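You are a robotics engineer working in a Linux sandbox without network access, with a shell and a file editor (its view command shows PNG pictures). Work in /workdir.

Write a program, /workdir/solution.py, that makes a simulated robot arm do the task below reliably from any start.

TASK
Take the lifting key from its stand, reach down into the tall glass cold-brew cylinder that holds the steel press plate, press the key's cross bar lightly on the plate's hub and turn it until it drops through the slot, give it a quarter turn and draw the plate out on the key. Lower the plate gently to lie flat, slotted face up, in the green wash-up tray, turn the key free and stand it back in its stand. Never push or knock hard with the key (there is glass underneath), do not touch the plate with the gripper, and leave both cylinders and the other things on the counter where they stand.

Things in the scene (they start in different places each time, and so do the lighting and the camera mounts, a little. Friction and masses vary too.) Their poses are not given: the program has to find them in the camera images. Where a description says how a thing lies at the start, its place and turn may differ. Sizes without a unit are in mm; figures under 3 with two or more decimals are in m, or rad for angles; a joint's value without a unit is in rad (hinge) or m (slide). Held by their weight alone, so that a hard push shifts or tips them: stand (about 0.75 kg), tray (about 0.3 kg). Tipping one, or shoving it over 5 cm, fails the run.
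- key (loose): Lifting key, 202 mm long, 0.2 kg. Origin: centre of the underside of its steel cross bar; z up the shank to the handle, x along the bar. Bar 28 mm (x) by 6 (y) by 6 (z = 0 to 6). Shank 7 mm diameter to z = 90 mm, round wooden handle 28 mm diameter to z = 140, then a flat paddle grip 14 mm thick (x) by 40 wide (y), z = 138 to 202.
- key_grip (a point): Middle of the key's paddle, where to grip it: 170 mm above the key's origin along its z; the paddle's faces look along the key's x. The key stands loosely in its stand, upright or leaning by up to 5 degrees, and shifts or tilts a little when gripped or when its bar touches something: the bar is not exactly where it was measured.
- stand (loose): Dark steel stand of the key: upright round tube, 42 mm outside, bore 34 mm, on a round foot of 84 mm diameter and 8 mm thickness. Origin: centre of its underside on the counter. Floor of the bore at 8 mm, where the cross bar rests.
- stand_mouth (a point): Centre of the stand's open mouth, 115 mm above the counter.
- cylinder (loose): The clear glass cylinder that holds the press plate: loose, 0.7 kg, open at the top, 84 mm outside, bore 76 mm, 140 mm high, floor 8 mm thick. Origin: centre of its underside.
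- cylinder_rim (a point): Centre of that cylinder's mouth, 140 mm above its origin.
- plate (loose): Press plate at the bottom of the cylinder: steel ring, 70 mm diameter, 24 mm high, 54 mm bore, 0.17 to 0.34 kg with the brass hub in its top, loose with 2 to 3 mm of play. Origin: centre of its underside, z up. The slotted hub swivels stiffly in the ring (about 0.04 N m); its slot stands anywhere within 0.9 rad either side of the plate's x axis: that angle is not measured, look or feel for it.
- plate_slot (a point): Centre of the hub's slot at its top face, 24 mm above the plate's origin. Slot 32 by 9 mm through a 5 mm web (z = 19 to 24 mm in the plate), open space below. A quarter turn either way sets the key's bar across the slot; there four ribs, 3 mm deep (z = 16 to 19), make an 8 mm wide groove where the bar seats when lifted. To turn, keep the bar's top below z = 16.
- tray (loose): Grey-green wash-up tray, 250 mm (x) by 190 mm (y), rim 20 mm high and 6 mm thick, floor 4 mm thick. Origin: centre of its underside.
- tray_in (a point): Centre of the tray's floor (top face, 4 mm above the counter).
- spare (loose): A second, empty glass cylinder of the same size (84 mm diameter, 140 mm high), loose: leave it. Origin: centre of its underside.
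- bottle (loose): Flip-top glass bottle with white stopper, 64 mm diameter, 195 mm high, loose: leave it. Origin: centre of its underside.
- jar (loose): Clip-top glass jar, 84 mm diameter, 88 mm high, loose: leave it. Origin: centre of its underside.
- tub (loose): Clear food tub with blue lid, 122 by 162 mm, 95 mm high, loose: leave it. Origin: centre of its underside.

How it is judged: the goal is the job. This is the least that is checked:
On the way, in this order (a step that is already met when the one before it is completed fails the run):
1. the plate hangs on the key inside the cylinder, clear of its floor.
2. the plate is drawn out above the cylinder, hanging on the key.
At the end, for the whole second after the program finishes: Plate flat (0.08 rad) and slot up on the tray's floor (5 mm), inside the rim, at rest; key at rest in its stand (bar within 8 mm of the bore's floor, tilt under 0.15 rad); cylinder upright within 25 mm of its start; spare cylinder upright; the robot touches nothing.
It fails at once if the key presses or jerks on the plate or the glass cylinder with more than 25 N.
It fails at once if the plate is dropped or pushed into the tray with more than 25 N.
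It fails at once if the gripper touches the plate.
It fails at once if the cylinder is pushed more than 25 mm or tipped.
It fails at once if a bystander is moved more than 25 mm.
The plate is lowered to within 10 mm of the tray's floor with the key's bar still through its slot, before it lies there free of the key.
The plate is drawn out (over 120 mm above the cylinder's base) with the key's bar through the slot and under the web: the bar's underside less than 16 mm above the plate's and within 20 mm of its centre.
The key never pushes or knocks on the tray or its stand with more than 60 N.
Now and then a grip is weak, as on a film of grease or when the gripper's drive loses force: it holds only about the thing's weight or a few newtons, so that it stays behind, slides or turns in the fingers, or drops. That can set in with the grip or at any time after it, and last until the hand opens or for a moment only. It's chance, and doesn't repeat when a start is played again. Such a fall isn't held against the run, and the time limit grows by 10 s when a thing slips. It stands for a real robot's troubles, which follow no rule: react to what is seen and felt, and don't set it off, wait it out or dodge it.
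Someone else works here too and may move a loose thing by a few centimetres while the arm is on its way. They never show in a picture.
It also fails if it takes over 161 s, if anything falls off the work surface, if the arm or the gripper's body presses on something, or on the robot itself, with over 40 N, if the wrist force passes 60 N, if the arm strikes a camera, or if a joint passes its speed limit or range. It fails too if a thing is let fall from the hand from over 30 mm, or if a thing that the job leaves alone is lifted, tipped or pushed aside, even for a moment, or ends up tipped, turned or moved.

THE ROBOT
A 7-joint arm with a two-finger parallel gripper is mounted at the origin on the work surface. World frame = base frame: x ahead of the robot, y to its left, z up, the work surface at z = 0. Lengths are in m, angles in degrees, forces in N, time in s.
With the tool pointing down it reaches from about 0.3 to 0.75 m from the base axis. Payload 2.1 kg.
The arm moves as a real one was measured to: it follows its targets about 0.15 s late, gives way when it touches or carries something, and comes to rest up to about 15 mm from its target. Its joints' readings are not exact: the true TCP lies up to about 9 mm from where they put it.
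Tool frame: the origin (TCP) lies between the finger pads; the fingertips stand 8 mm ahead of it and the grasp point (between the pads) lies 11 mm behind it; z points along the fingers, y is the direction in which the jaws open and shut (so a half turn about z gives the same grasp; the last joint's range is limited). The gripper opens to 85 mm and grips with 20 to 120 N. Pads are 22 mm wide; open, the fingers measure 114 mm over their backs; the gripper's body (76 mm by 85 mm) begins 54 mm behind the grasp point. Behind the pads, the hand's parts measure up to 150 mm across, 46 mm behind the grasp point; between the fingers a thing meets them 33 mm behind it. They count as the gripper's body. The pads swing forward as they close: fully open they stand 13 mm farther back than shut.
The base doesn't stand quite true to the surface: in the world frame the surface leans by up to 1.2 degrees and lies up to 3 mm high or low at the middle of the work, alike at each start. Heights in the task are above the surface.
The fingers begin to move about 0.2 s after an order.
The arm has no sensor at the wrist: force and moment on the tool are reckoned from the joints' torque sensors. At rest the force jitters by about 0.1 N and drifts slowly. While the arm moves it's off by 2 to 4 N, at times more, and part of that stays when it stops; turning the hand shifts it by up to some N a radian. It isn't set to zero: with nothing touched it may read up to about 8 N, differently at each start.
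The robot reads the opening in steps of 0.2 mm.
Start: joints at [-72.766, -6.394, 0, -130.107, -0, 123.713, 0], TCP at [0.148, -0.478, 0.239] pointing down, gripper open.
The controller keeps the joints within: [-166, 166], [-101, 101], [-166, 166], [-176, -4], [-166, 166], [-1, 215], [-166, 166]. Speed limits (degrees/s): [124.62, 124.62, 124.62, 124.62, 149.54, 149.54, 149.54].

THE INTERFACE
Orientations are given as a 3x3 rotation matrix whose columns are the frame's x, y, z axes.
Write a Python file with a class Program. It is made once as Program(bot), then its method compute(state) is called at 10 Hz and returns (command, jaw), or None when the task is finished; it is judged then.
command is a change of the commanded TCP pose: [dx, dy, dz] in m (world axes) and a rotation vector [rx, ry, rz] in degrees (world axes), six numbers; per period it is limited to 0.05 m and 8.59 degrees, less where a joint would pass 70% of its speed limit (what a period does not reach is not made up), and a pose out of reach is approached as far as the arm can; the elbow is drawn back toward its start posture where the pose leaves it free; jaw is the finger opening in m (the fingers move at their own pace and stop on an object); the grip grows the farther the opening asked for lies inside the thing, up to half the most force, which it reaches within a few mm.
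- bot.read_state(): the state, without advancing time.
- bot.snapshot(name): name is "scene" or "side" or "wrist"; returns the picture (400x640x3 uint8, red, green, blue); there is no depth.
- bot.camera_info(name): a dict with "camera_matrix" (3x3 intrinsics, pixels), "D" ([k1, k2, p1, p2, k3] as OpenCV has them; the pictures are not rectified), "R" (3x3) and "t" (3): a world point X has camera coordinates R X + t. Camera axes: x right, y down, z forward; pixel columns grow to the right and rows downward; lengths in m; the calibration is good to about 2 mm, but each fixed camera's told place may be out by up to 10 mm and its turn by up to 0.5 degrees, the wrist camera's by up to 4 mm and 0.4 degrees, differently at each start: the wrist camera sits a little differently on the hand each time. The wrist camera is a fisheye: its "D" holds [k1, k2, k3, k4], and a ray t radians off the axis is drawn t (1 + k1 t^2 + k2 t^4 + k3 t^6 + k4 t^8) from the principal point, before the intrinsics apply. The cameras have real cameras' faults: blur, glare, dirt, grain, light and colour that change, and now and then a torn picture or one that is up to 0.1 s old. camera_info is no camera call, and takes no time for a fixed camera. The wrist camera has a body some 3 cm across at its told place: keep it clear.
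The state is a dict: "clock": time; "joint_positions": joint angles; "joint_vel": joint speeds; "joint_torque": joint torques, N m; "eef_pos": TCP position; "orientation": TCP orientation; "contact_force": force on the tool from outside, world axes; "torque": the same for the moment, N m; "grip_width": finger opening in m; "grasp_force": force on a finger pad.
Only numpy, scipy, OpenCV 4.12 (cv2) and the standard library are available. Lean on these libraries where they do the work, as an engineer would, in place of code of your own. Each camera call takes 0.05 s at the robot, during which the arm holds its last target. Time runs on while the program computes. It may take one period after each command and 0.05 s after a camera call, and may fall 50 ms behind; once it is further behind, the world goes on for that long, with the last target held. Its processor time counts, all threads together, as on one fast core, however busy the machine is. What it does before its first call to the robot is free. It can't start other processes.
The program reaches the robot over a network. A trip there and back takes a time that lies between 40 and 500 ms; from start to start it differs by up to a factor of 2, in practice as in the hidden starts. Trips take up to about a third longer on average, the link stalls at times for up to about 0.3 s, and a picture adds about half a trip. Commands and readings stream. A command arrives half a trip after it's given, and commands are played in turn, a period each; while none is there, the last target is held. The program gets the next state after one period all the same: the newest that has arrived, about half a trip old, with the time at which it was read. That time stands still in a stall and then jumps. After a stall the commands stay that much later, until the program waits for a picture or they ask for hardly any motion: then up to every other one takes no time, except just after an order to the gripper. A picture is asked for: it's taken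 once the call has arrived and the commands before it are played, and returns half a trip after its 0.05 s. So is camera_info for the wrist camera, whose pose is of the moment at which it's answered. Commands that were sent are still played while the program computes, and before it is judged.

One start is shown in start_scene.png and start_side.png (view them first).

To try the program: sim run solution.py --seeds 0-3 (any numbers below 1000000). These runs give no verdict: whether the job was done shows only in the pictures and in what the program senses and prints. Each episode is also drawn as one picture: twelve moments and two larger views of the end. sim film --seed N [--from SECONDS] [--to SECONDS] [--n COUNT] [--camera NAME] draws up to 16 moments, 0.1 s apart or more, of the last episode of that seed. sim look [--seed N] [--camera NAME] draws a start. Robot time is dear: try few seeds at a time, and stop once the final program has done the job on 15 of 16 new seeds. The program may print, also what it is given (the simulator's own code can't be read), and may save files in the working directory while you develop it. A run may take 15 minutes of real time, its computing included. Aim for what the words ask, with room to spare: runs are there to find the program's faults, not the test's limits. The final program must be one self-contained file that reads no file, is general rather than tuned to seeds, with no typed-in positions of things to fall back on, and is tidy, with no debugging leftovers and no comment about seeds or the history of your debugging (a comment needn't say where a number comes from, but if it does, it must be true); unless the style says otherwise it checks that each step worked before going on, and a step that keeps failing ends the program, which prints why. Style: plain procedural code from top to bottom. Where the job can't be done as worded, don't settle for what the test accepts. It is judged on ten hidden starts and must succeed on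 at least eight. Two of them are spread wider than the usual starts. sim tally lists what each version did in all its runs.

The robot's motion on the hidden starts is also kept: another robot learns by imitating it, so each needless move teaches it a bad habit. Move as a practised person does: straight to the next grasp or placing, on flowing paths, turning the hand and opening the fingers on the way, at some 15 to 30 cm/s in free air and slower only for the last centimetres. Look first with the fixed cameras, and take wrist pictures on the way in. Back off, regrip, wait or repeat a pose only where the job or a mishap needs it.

View /workdir/start_scene.png

View /workdir/start_side.png

```bash
cd /workdir; ls -la; sim --help; sim run --help; sim look --help; sim film --help; nproc; python3 -V; python3 -c "import matplotlib; print(1)"
```

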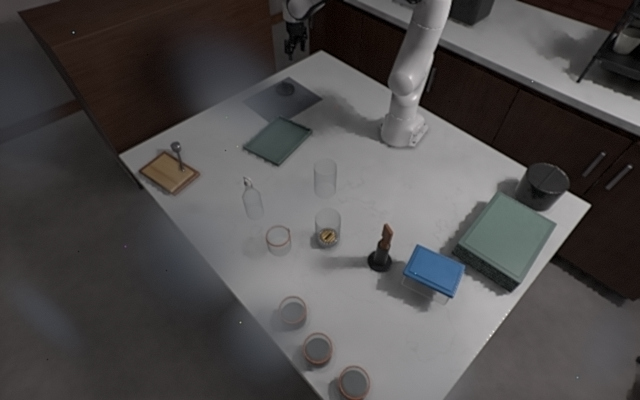

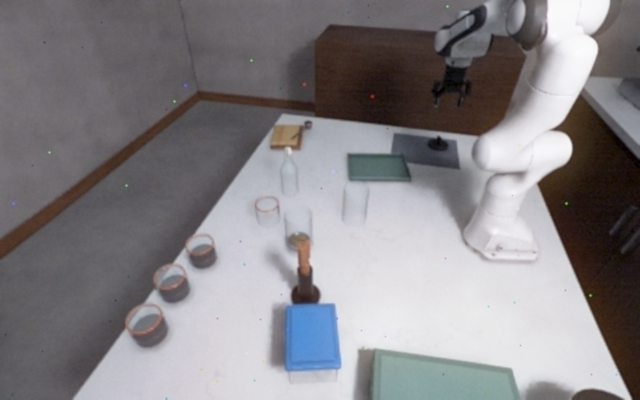

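```text
total 564
drwxr-xr-x  3 agent agent   4096 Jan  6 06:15 .
drwxr-xr-x 23 root  root    4096 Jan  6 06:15 ..
drwxr-xr-x  2 agent agent   4096 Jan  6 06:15 pics
-rw-r--r--  1 agent agent 290626 Jan  1  1970 start_scene.png
-rw-r--r--  1 agent agent 274333 Jan  1  1970 start_side.png
usage: sim [-h] {run,look,film,tally} ...

positional arguments:
  {run,look,film,tally}

options:
  -h, --help            show this help message and exit
usage: sim run [-h] [--seeds SEEDS] [--film] program

positional arguments:
  program

options:
  -h, --help     show this help message and exit
  --seeds SEEDS
  --film
usage: sim look [-h] [--seed SEED] [--camera CAMERA]

options:
  -h, --help       show this help message and exit
  --seed SEED
  --camera CAMERA
usage: sim film [-h] [--seed SEED] [--from START] [--to STOP] [--n N]
                [--camera CAMERA]

options:
  -h, --help       show this help message and exit
  --seed SEED
  --from START
  --to STOP
  --n N
  --camera CAMERA
4
Python 3.13.15
Traceback (most recent call last):
  File "<string>", line 1, in <module>
    import matplotlib; print(1)
    ^^^^^^^^^^^^^^^^^
ModuleNotFoundError: No module named 'matplotlib'
```

```bash
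cd /workdir; for s in 1 2 3; do sim look --seed $s; done; sim look --seed 1 --camera wrist; ls -la . pics; sim tally
```

```text
picture: /workdir/pics/look_1.png
picture: /workdir/pics/look_2.png
picture: /workdir/pics/look_3.png
picture: /workdir/pics/look_4.png
.:
total 564
drwxr-xr-x  3 agent agent   4096 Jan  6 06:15 .
drwxr-xr-x 23 root  root    4096 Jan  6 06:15 ..
drwxr-xr-x  2 agent agent   4096 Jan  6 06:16 pics
-rw-r--r--  1 agent agent 290626 Jan  1  1970 start_scene.png
-rw-r--r--  1 agent agent 274333 Jan  1  1970 start_side.png

pics:
total 1132
drwxr-xr-x 2 agent agent   4096 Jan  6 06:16 .
drwxr-xr-x 3 agent agent   4096 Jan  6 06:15 ..
-rw-r--r-- 1 agent agent 285568 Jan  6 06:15 look_1.png
-rw-r--r-- 1 agent agent 288882 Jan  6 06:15 look_2.png
-rw-r--r-- 1 agent agent 293561 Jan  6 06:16 look_3.png
-rw-r--r-- 1 agent agent 276877 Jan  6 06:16 look_4.png
no runs yet
```

View /workdir/pics/look_1.png

View /workdir/pics/look_2.png

View /workdir/pics/look_3.png

View /workdir/pics/look_4.png

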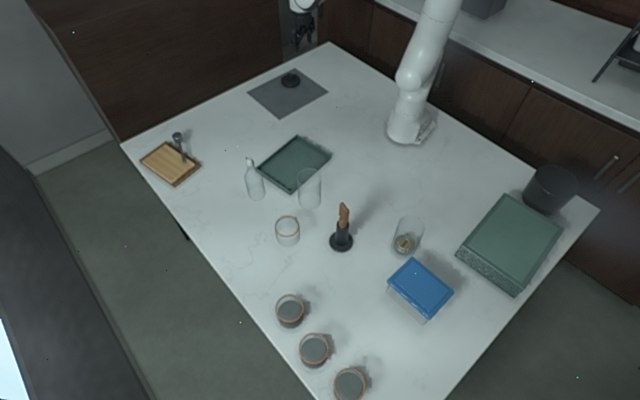

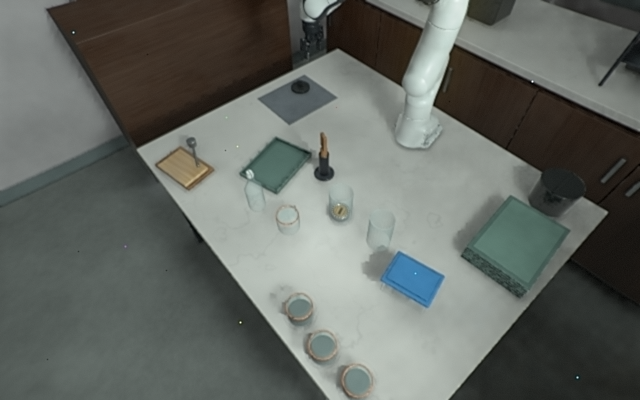

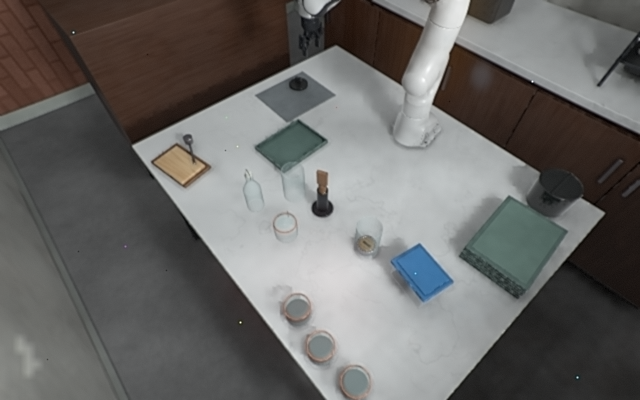

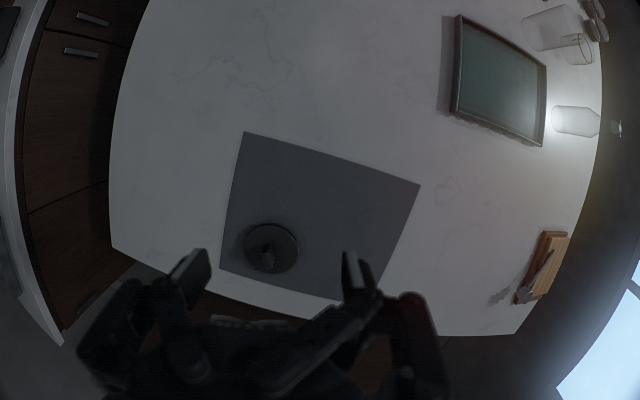

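```bash
cd /workdir; mkdir -p data dev; cat > dev/probe0.py <<'E'
import numpy as np, pickle, time, os, glob
class Program:
    def __init__(s,bot):
        s.bot=bot
    def compute(s,state):
        b=s.bot
        d={'state':state}
        for n in ('scene','side','wrist'):
            t0=b.read_state()['clock']
            d[n]=[b.snapshot(n) for _ in range(2 if n!='wrist' else 1)]; d[n+'_info']=b.camera_info(n)
            print(n,t0,b.read_state()['clock'])
        k=len(glob.glob('/workdir/data/p0_*'))
        np.set_printoptions(precision=4,suppress=True)
        if k==0: print({a:v for a,v in d.items() if a.endswith('info') or a=='state'})
        pickle.dump(d,open('/workdir/data/p0_%d_%d.pkl'%(k,os.getpid()),'wb'))
        return None
E
time sim run dev/probe0.py --seeds 0-7; ls data pics
```

```text
seed 0: ran (4.88 s, 0.26 s of it while the program computed)
  peaks (forces smoothed over 0.04 s; joint_speed as a share of its limit): {'wrist_N': 0.05, 'joint_speed': 0.0}
  printed:
    scene 0.0 0.9833
    side 0.9833 2.1917
    wrist 2.1917 3.15
seed 1: ran (5.36 s, 0.05 s of it while the program computed)
  peaks (forces smoothed over 0.04 s; joint_speed as a share of its limit): {'wrist_N': 0.06, 'joint_speed': 0.0}
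  printed:
    scene 0.0 1.2667
    side 1.2667 2.6667
    wrist 2.6667 3.8333
seed 2: ran (4.63 s)
  peaks (forces smoothed over 0.04 s; joint_speed as a share of its limit): {'wrist_N': 0.05, 'joint_speed': 0.0}
  printed:
    scene 0.0 0.9833
    side 0.9833 2.1833
    wrist 2.1833 3.1583
    {'state': {'clock': 0.0, 'joint_positions': array([ -72.765 ,   -6.4344,    0.007 , -130.2314,   -0.0002,  123.7108,
              0.    ]), 'joint_vel': array([ 0.0295,  0.0445,  0.0239, -0.0207,  0.001 , -0.0005,  0.0039]), 'joint_torque': array([ -0.5175, -27.5157,  -0.6667,  24.0223,   0.4064,   2.782 ,
             0.0597]), 'eef_pos': array([ 0.148 , -0.4767,  0.2387]), 'orientation': array([[ 0.2964, -0.9551, -0.0005],
           [-0.9551, -0.2964,  0.0014],
           [-0.0015,  0.    , -1.    ]]), 'contact_force': array([-0.1749,  0.1802, -2.5722]), 'torque': array([ 0.0328, -0.1976, -0.0183]), 'grasp_force': 0.0, 'grip_width': 0.085314}, 'scene_info': {'camera_matrix': array([[366.4778,   0.    , 319.5   ],
           [  0.    , 366.4778, 199.5   ],
           [  0.    ,   0.    ,   1.    ]]), 'D': array([-0.05,  0.06,  0.  ,  0.  ,  0.  ]), 'R': array([[-0.7596,  0.65  , -0.0228],
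           [ 0.5386,  0.609 , -0.5823],
           [-0.3646, -0.4546, -0.8127]]), 't': array([ 0.3883, -0.2911,  1.597 ])}, 'side_info': {'camera_matrix': array([[355.3556,   0.    , 319.5   ],
           [  0.    , 355.3556, 199.5   ],
           [  0.    ,   0.    ,   1.    ]]), 'D': array([-0.05,  0.06,  0.  ,  0.  ,  0.  ]), 'R': array([[-0.9626, -0.27  , -0.021 ],
           [-0.1529,  0.6056, -0.7809],
           [ 0.2236, -0.7485, -0.6243]]), 't': array([0.5913, 0.1447, 1.1826])}, 'wrist_info': {'camera_matrix': array([[248.5  ,   0.   , 316.248],
           [  0.   , 248.508, 202.588],
           [  0.   ,   0.   ,   1.   ]]), 'D': array([-0.0245, -0.0006,  0.0028, -0.0015]), 'R': array([[ 0.955 ,  0.2965, -0.0001],
           [ 0.2818, -0.9078,  0.3105],
           [ 0.092 , -0.2966, -0.9506]]), 't': array([-0.0254, -0.5135,  0.2235])}}
seed 3: ran (6.06 s, 0.07 s of it while the program computed)
  peaks (forces smoothed over 0.04 s; joint_speed as a share of its limit): {'wrist_N': 0.06, 'joint_speed': 0.0}
  printed:
    scene 0.0 1.4417
    side 1.4417 3.1417
    wrist 3.1417 4.4917
seed 4: ran (6.05 s, 0.05 s of it while the program computed)
  peaks (forces smoothed over 0.04 s; joint_speed as a share of its limit): {'wrist_N': 0.06, 'joint_speed': 0.0}
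  printed:
    scene 0.0 1.3917
    side 1.3917 3.1083
    wrist 3.1083 4.4917
seed 5: ran (6.03 s)
  peaks (forces smoothed over 0.04 s; joint_speed as a share of its limit): {'wrist_N': 0.06, 'joint_speed': 0.0}
  printed:
    scene 0.0 1.3667
    side 1.3667 3.0833
    wrist 3.0833 4.475
seed 6: ran (5.97 s)
  peaks (forces smoothed over 0.04 s; joint_speed as a share of its limit): {'wrist_N': 0.06, 'joint_speed': 0.0}
  printed:
    scene 0.0 1.4333
    side 1.4333 3.0583
    wrist 3.0583 4.4167
seed 7: ran (6.07 s)
  peaks (forces smoothed over 0.04 s; joint_speed as a share of its limit): {'wrist_N': 0.06, 'joint_speed': 0.0}
  printed:
    scene 0.0 1.425
    side 1.425 3.1333
    wrist 3.1333 4.5167
8 run
data:
p0_0_1135.pkl
p0_1_1130.pkl
p0_2_1136.pkl
p0_3_1129.pkl
p0_4_1984.pkl
p0_5_2017.pkl
p0_6_2071.pkl
p0_7_2177.pkl

pics:
look_1.png
look_2.png
look_3.png
look_4.png

real	1m8.651s
user	0m0.056s
sys	0m0.008s
```

```bash
cd /workdir; cat > dev/a.py <<'E'
import pickle,glob,numpy as np,cv2
np.set_printoptions(precision=4,suppress=True)
fs=sorted(glob.glob('data/p0_*'))
A=[];B=[]
for f in fs:
    d=pickle.load(open(f,'rb'));s=d['state'];w=d['wrist_info']
    c=-w['R'].T@w['t']
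    print(f,s['orientation'].T@(c-s['eef_pos']),(s['orientation'].T@w['R'].T).ravel(), w['camera_matrix'][0],w['D'])
    for n in('scene','side'):
        i=d[n+'_info'];print('   ',n,-i['R'].T@i['t'],i['camera_matrix'][0],i['D'])
    A.append(d['scene'][0][90:330,190:510]);B.append(d['side'][0][110:350,180:500])
for n,L in(('sc',A),('si',B)):
    im=np.vstack([np.hstack(L[i:i+3]+[L[0]*0]*(3-len(L[i:i+3]))) for i in (0,3,6)])
    cv2.imwrite(f'pics/{n}.png',cv2.resize(im[...,::-1],None,fx=2,fy=2,interpolation=cv2.INTER_CUBIC))
E
python3 dev/a.py
```

View /workdir/pics/sc.png

View /workdir/pics/si.png

```text
data/p0_0_1135.pkl [-0.0806 -0.0254 -0.1331] [-0.      0.9501  0.312  -1.     -0.0001  0.      0.     -0.312   0.9501] [248.5     0.    316.248] [-0.0245 -0.0006  0.0028 -0.0015]
    scene [1.034  0.6509 1.1372] [366.4778   0.     319.5   ] [-0.05  0.06  0.    0.    0.  ]
    side [0.3269 0.9573 0.8637] [355.3556   0.     319.5   ] [-0.05  0.06  0.    0.    0.  ]
data/p0_1_1130.pkl [-0.0806 -0.0254 -0.1331] [-0.0001  0.9501  0.312  -1.     -0.0001  0.      0.     -0.312   0.9501] [248.5     0.    316.248] [-0.0245 -0.0006  0.0028 -0.0015]
    scene [1.021  0.6214 1.1127] [366.4778   0.     319.5   ] [-0.05  0.06  0.    0.    0.  ]
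    side [0.3299 0.9511 0.8412] [355.3556   0.     319.5   ] [-0.05  0.06  0.    0.    0.  ]
data/p0_2_1136.pkl [-0.0806 -0.0254 -0.1331] [-0.0001  0.9501  0.312  -1.     -0.0001  0.      0.0001 -0.312   0.9501] [248.5     0.    316.248] [-0.0245 -0.0006  0.0028 -0.0015]
    scene [1.0345 0.6363 1.1386] [366.4778   0.     319.5   ] [-0.05  0.06  0.    0.    0.  ]
    side [0.3099 0.9649 0.8286] [355.3556   0.     319.5   ] [-0.05  0.06  0.    0.    0.  ]
data/p0_3_1129.pkl [-0.0806 -0.0255 -0.1331] [-0.0001  0.9501  0.312  -1.     -0.0001  0.      0.     -0.312   0.9501] [248.5     0.    316.248] [-0.0245 -0.0006  0.0028 -0.0015]
    scene [1.0156 0.6414 1.155 ] [366.4778   0.     319.5   ] [-0.05  0.06  0.    0.    0.  ]
    side [0.3305 0.9373 0.8262] [355.3556   0.     319.5   ] [-0.05  0.06  0.    0.    0.  ]
data/p0_4_1984.pkl [-0.0806 -0.0254 -0.1331] [-0.      0.9501  0.312  -1.     -0.0001  0.      0.     -0.312   0.9501] [248.5     0.    316.248] [-0.0245 -0.0006  0.0028 -0.0015]
    scene [1.0316 0.6602 1.1418] [366.4778   0.     319.5   ] [-0.05  0.06  0.    0.    0.  ]
    side [0.3451 0.9224 0.856 ] [355.3556   0.     319.5   ] [-0.05  0.06  0.    0.    0.  ]
data/p0_5_2017.pkl [-0.0806 -0.0254 -0.1331] [-0.      0.9501  0.312  -1.     -0.0001  0.      0.     -0.312   0.9501] [248.5     0.    316.248] [-0.0245 -0.0006  0.0028 -0.0015]
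    scene [1.0242 0.6318 1.1393] [366.4778   0.     319.5   ] [-0.05  0.06  0.    0.    0.  ]
    side [0.3106 0.9473 0.8485] [355.3556   0.     319.5   ] [-0.05  0.06  0.    0.    0.  ]
data/p0_6_2071.pkl [-0.0806 -0.0255 -0.1331] [-0.0001  0.9501  0.312  -1.     -0.0001  0.      0.     -0.312   0.9501] [248.5     0.    316.248] [-0.0245 -0.0006  0.0028 -0.0015]
    scene [1.0184 0.639  1.147 ] [366.4778   0.     319.5   ] [-0.05  0.06  0.    0.    0.  ]
    side [0.3287 0.9415 0.8426] [355.3556   0.     319.5   ] [-0.05  0.06  0.    0.    0.  ]
data/p0_7_2177.pkl [-0.0806 -0.0254 -0.1331] [-0.0001  0.9501  0.312  -1.     -0.0001  0.      0.     -0.312   0.9501] [248.5     0.    316.248] [-0.0245 -0.0006  0.0028 -0.0015]
    scene [1.0096 0.6278 1.1132] [366.4778   0.     319.5   ] [-0.05  0.06  0.    0.    0.  ]
    side [0.3107 0.9351 0.8487] [355.3556   0.     319.5   ] [-0.05  0.06  0.    0.    0.  ]
```

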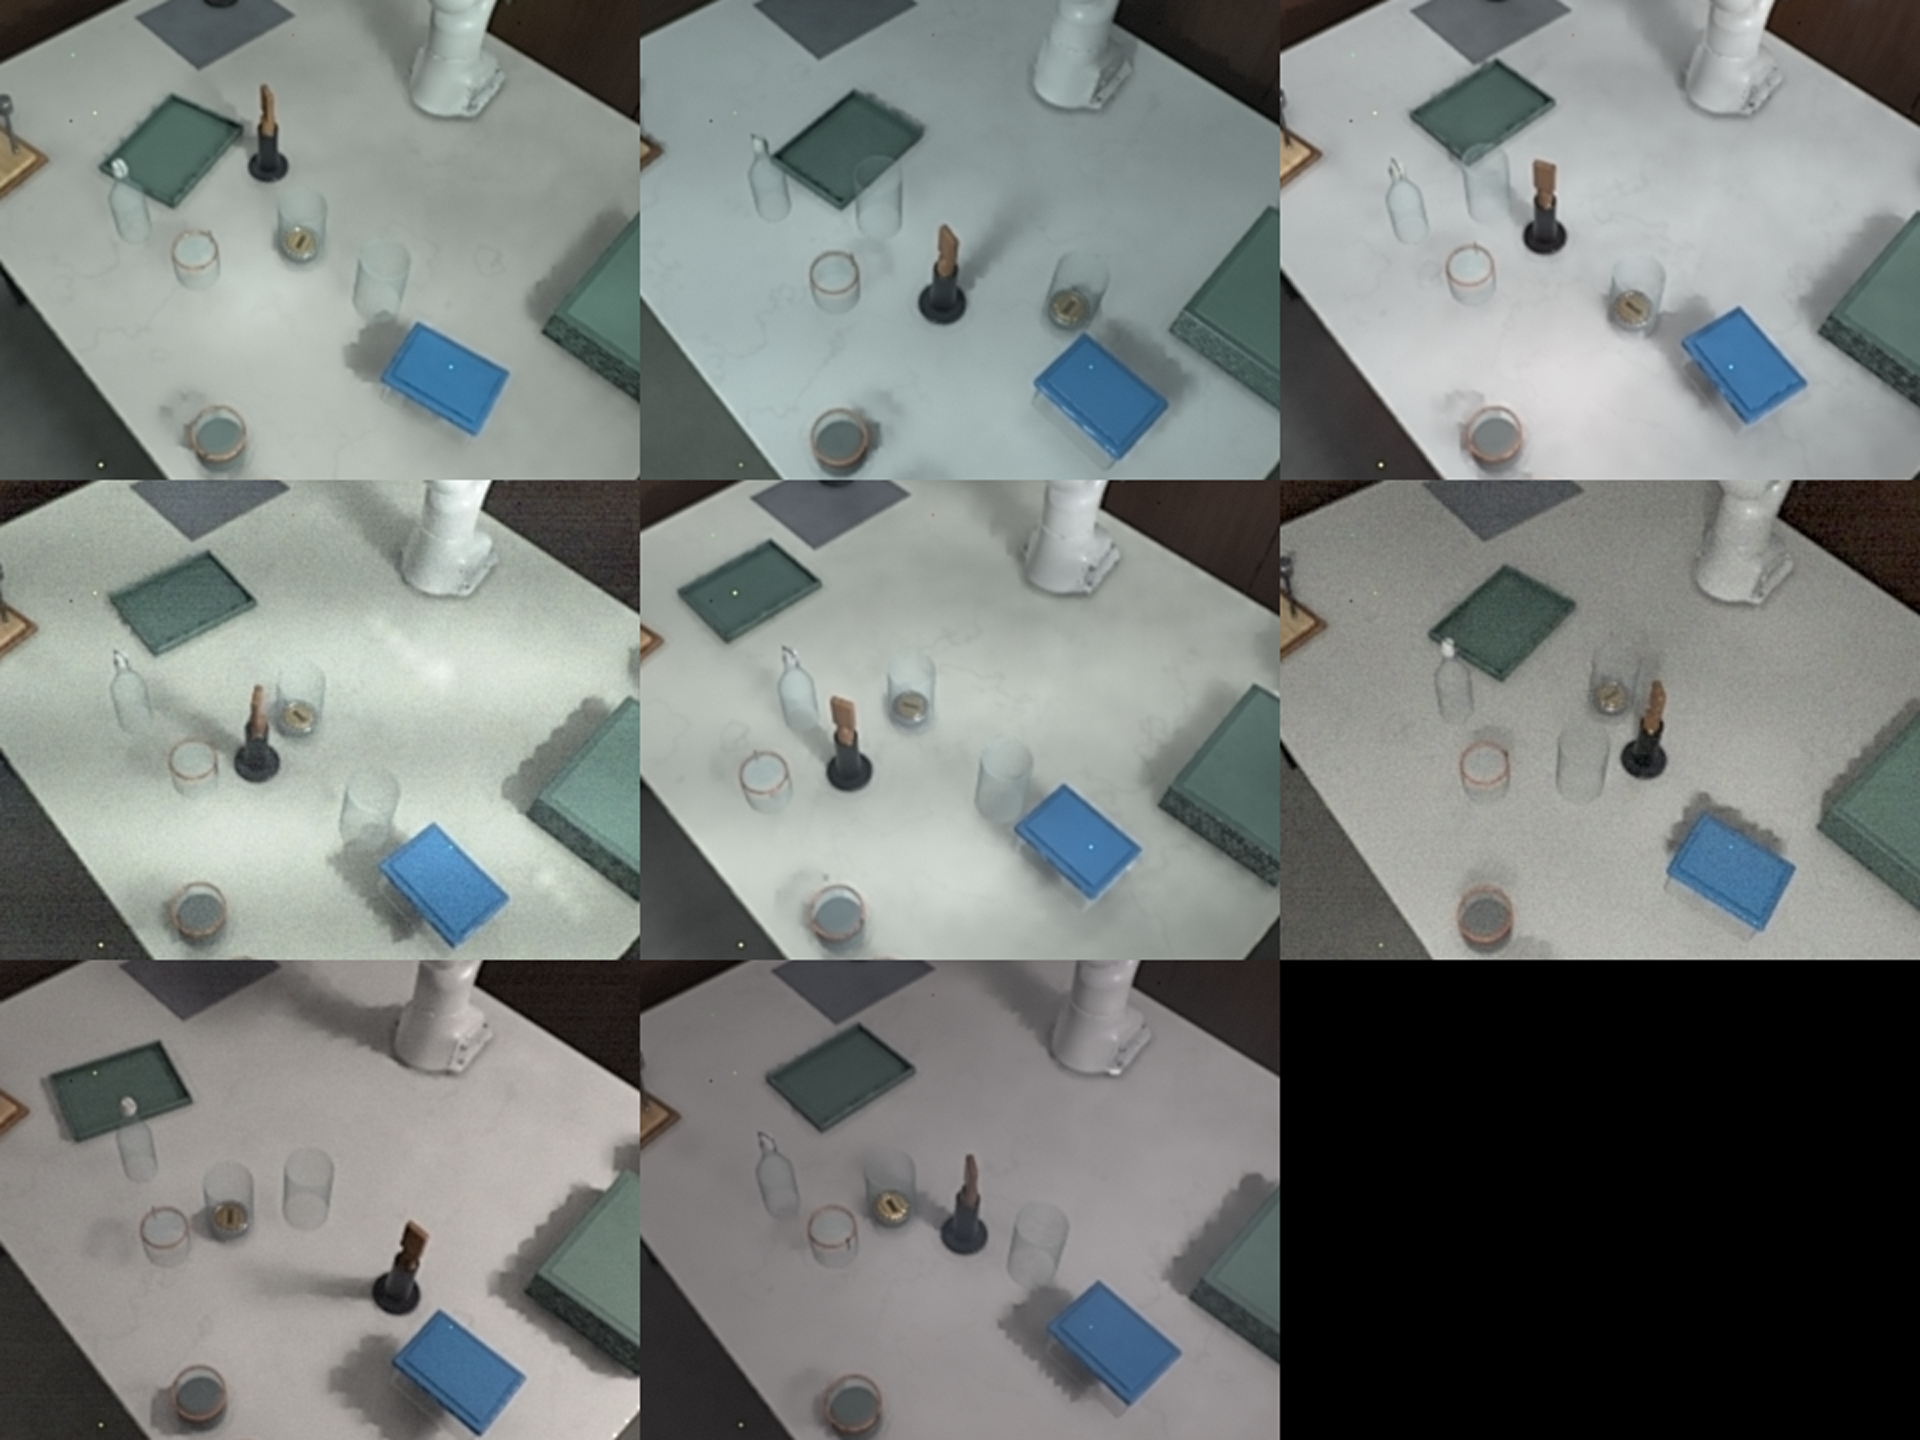

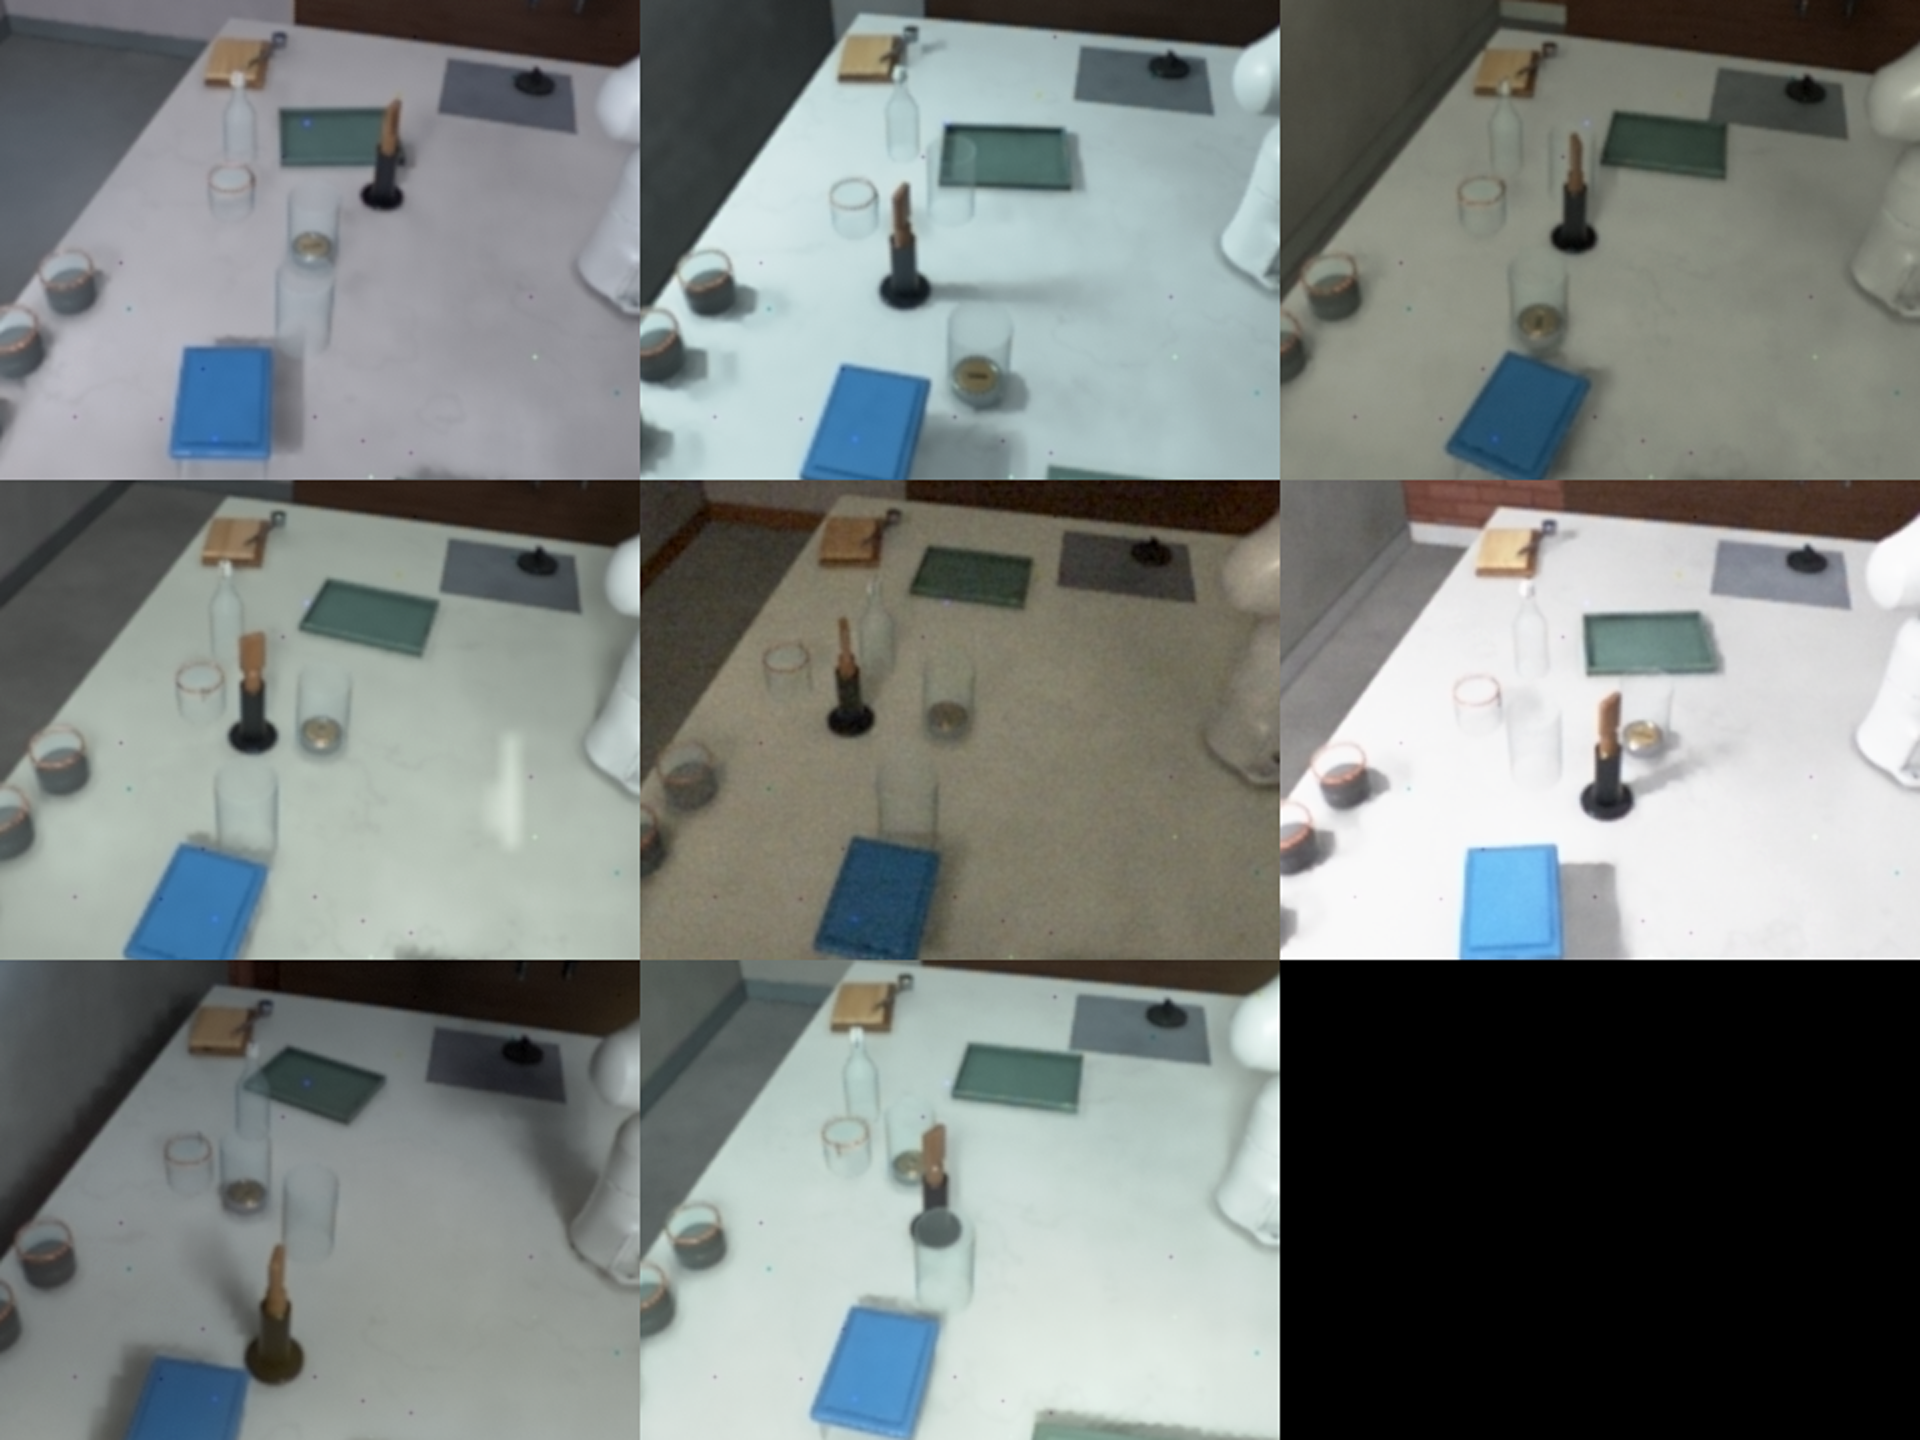

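```bash
cd /workdir; cat > dev/coarse.py <<'E'
import numpy as np, cv2
from scipy.spatial.transform import Rotation as Rot
def project(cam,pts):
    pts=np.asarray(pts,float)
    p=pts.reshape(-1,3)@cam['R'].T+cam['t']
    f=cv2.fisheye.projectPoints if len(cam['D'])==4 else cv2.projectPoints
    if len(cam['D'])==4:
        uv=cv2.fisheye.projectPoints(p[None],np.zeros(3),np.zeros(3),cam['camera_matrix'],cam['D'])[0]
    else:
        uv=cv2.projectPoints(p[None],np.zeros(3),np.zeros(3),cam['camera_matrix'],cam['D'])[0]
    return uv.reshape(pts.shape[:-1]+(2,))
def sample(img,uv):
    return cv2.remap(img,uv.astype(np.float32),None,cv2.INTER_LINEAR,borderMode=cv2.BORDER_REPLICATE)
CELL=0.005
GX,GY=np.meshgrid(np.arange(0.15,0.9,CELL),np.arange(-0.62,0.55,CELL),indexing='ij')
def plan_view(img,cam,z):
    return sample(img,project(cam,np.dstack([GX,GY,np.full_like(GX,z)])))
def balance(img,cam):
    white=np.median(plan_view(img,cam,0).reshape(-1,3),axis=0)
    return cv2.GaussianBlur(cv2.medianBlur(img,3).astype(np.float32),(0,0),0.6)/white.astype(np.float32)
def maps(b):
    r,g,bl=cv2.split(b); s=r+g+bl+0.15
    dark=np.clip((0.6-b.max(2))/0.25,0,1)
    wood=np.clip(((r-g)/s-0.02)/0.06,0,1)
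    brass=np.clip(((np.minimum(r,g)-bl)/s-0.005)/0.05,0,1)*(1-np.clip(((r-g)/s-0.05)/0.03,0,1))
    green=np.clip(((g-r)/s-0.01)/0.03,0,1)*np.clip(((g-bl)/s+0.04)/0.03,0,1)*np.clip((0.85-g)/0.15,0,1)
    return dark,wood,brass,green
def disc(m,r):
    n=int(r/CELL);y,x=np.mgrid[-n:n+1,-n:n+1];k=(np.hypot(x,y)*CELL<=r).astype(np.float32)
    return cv2.filter2D(m,-1,k/k.sum())
def peak(m):
    i=np.unravel_index(np.argmax(m),m.shape);return np.array([GX[i],GY[i]]),m[i]
def survey(views):
    S=P=0;G=0
    for img,cam in views:
        b=balance(img,cam);dark,wood,brass,green=maps(b)
        foot=plan_view(dark,cam,0.008)
        S=S+disc((disc(foot,.036)*disc(plan_view(dark,cam,0.06),.015)*disc(plan_view(wood,cam,0.165),.02))**(1/2),.012)
        h=plan_view(brass,cam,0.032); grey=plan_view(b.mean(2),cam,0.025)
        P=P+disc(np.clip(2*disc(h,.026)-disc(h,.06)*2,0,1)*np.clip((disc(grey,.07)-disc(grey,.033))/0.1,0,1),.012)
        G=G+plan_view(green,cam,0.012)/2
    S=np.nan_to_num(S)
    best=(-1,)
    for a in range(0,180,5):
        k=np.zeros((81,81),np.float32)
        for size,v in(((0.25+.05,0.19+.05),-1.5),((0.25,0.19),1)):
            cv2.fillConvexPoly(k,np.round(cv2.boxPoints(((40,40),(size[1]/CELL,size[0]/CELL),-a))).astype(np.int32),v)
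        xy,v=peak(cv2.filter2D(G,-1,k/k[k>0].sum(),borderType=cv2.BORDER_REPLICATE))
        if v>best[0]:best=(v,xy,a)
    return S,P,G,best
if __name__=='__main__':
    import pickle,glob
    np.set_printoptions(precision=3,suppress=True)
    rows=[]
    for f in sorted(glob.glob('data/p0_*')):
        d=pickle.load(open(f,'rb'))
        S,P,G,t=survey([(d[n][0],d[n+'_info']) for n in('scene','side')])
        def two(m):
            xy,v=peak(m);return xy,round(float(v),2),round(float(peak(m*(np.hypot(GX-xy[0],GY-xy[1])>.06))[1]),2)
        print(f,two(S),two(P),t)
        rows.append(np.hstack([np.dstack([P,G,S])*200,plan_view(d['scene'][0],d['scene_info'],0)[...,::-1],plan_view(d['side'][0],d['side_info'],0)[...,::-1]]))
    cv2.imwrite('pics/x.png',np.hstack([np.vstack(rows[:4]),np.vstack(rows[4:8])]).clip(0,255).astype(np.uint8))
E
time python3 dev/coarse.py
```

View /workdir/pics/x.png

```text
data/p0_0_1135.pkl (array([ 0.43, -0.07]), 1.32, 0.86) (array([0.52 , 0.115]), 1.76, 0.58) (np.float32(0.7980068), array([ 0.545, -0.235]), 15)
data/p0_1_1130.pkl (array([0.565, 0.215]), 1.24, 0.85) (array([0.43, 0.37]), 1.73, 0.56) (np.float32(0.86071116), array([ 0.47, -0.16]), 5)
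data/p0_2_1136.pkl (array([0.54 , 0.045]), 1.28, 0.85) (array([0.54, 0.27]), 1.86, 0.6) (np.float32(0.8512242), array([ 0.43 , -0.285]), 0)
data/p0_3_1129.pkl (array([0.6  , 0.135]), 1.34, 0.83) (array([0.485, 0.12 ]), 1.14, 0.49) (np.float32(0.81036127), array([ 0.47 , -0.265]), 175)
data/p0_4_1984.pkl (array([0.665, 0.095]), 1.07, 0.93) (array([0.495, 0.075]), 0.84, 0.43) (np.float32(0.79907876), array([ 0.53 , -0.405]), 0)
data/p0_5_2017.pkl (array([0.46, 0.22]), 1.35, 0.88) (array([0.42, 0.09]), 0.96, 0.45) (np.float32(0.8458212), array([ 0.46, -0.2 ]), 15)
data/p0_6_2071.pkl (array([0.49, 0.36]), 1.33, 1.2) (array([0.62, 0.07]), 1.67, 0.85) (np.float32(0.847165), array([ 0.585, -0.33 ]), 165)
data/p0_7_2177.pkl (array([ 0.15 , -0.535]), 0.81, 0.75) (array([0.58, 0.06]), 1.61, 0.71) (np.float32(0.86973983), array([ 0.44, -0.27]), 0)
/workdir/dev/coarse.py:38: RuntimeWarning: invalid value encountered in sqrt
  S=S+disc((disc(foot,.036)*disc(plan_view(dark,cam,0.06),.015)*disc(plan_view(wood,cam,0.165),.02))**(1/2),.012)

real	0m7.906s
user	0m6.628s
sys	0m1.566s
```

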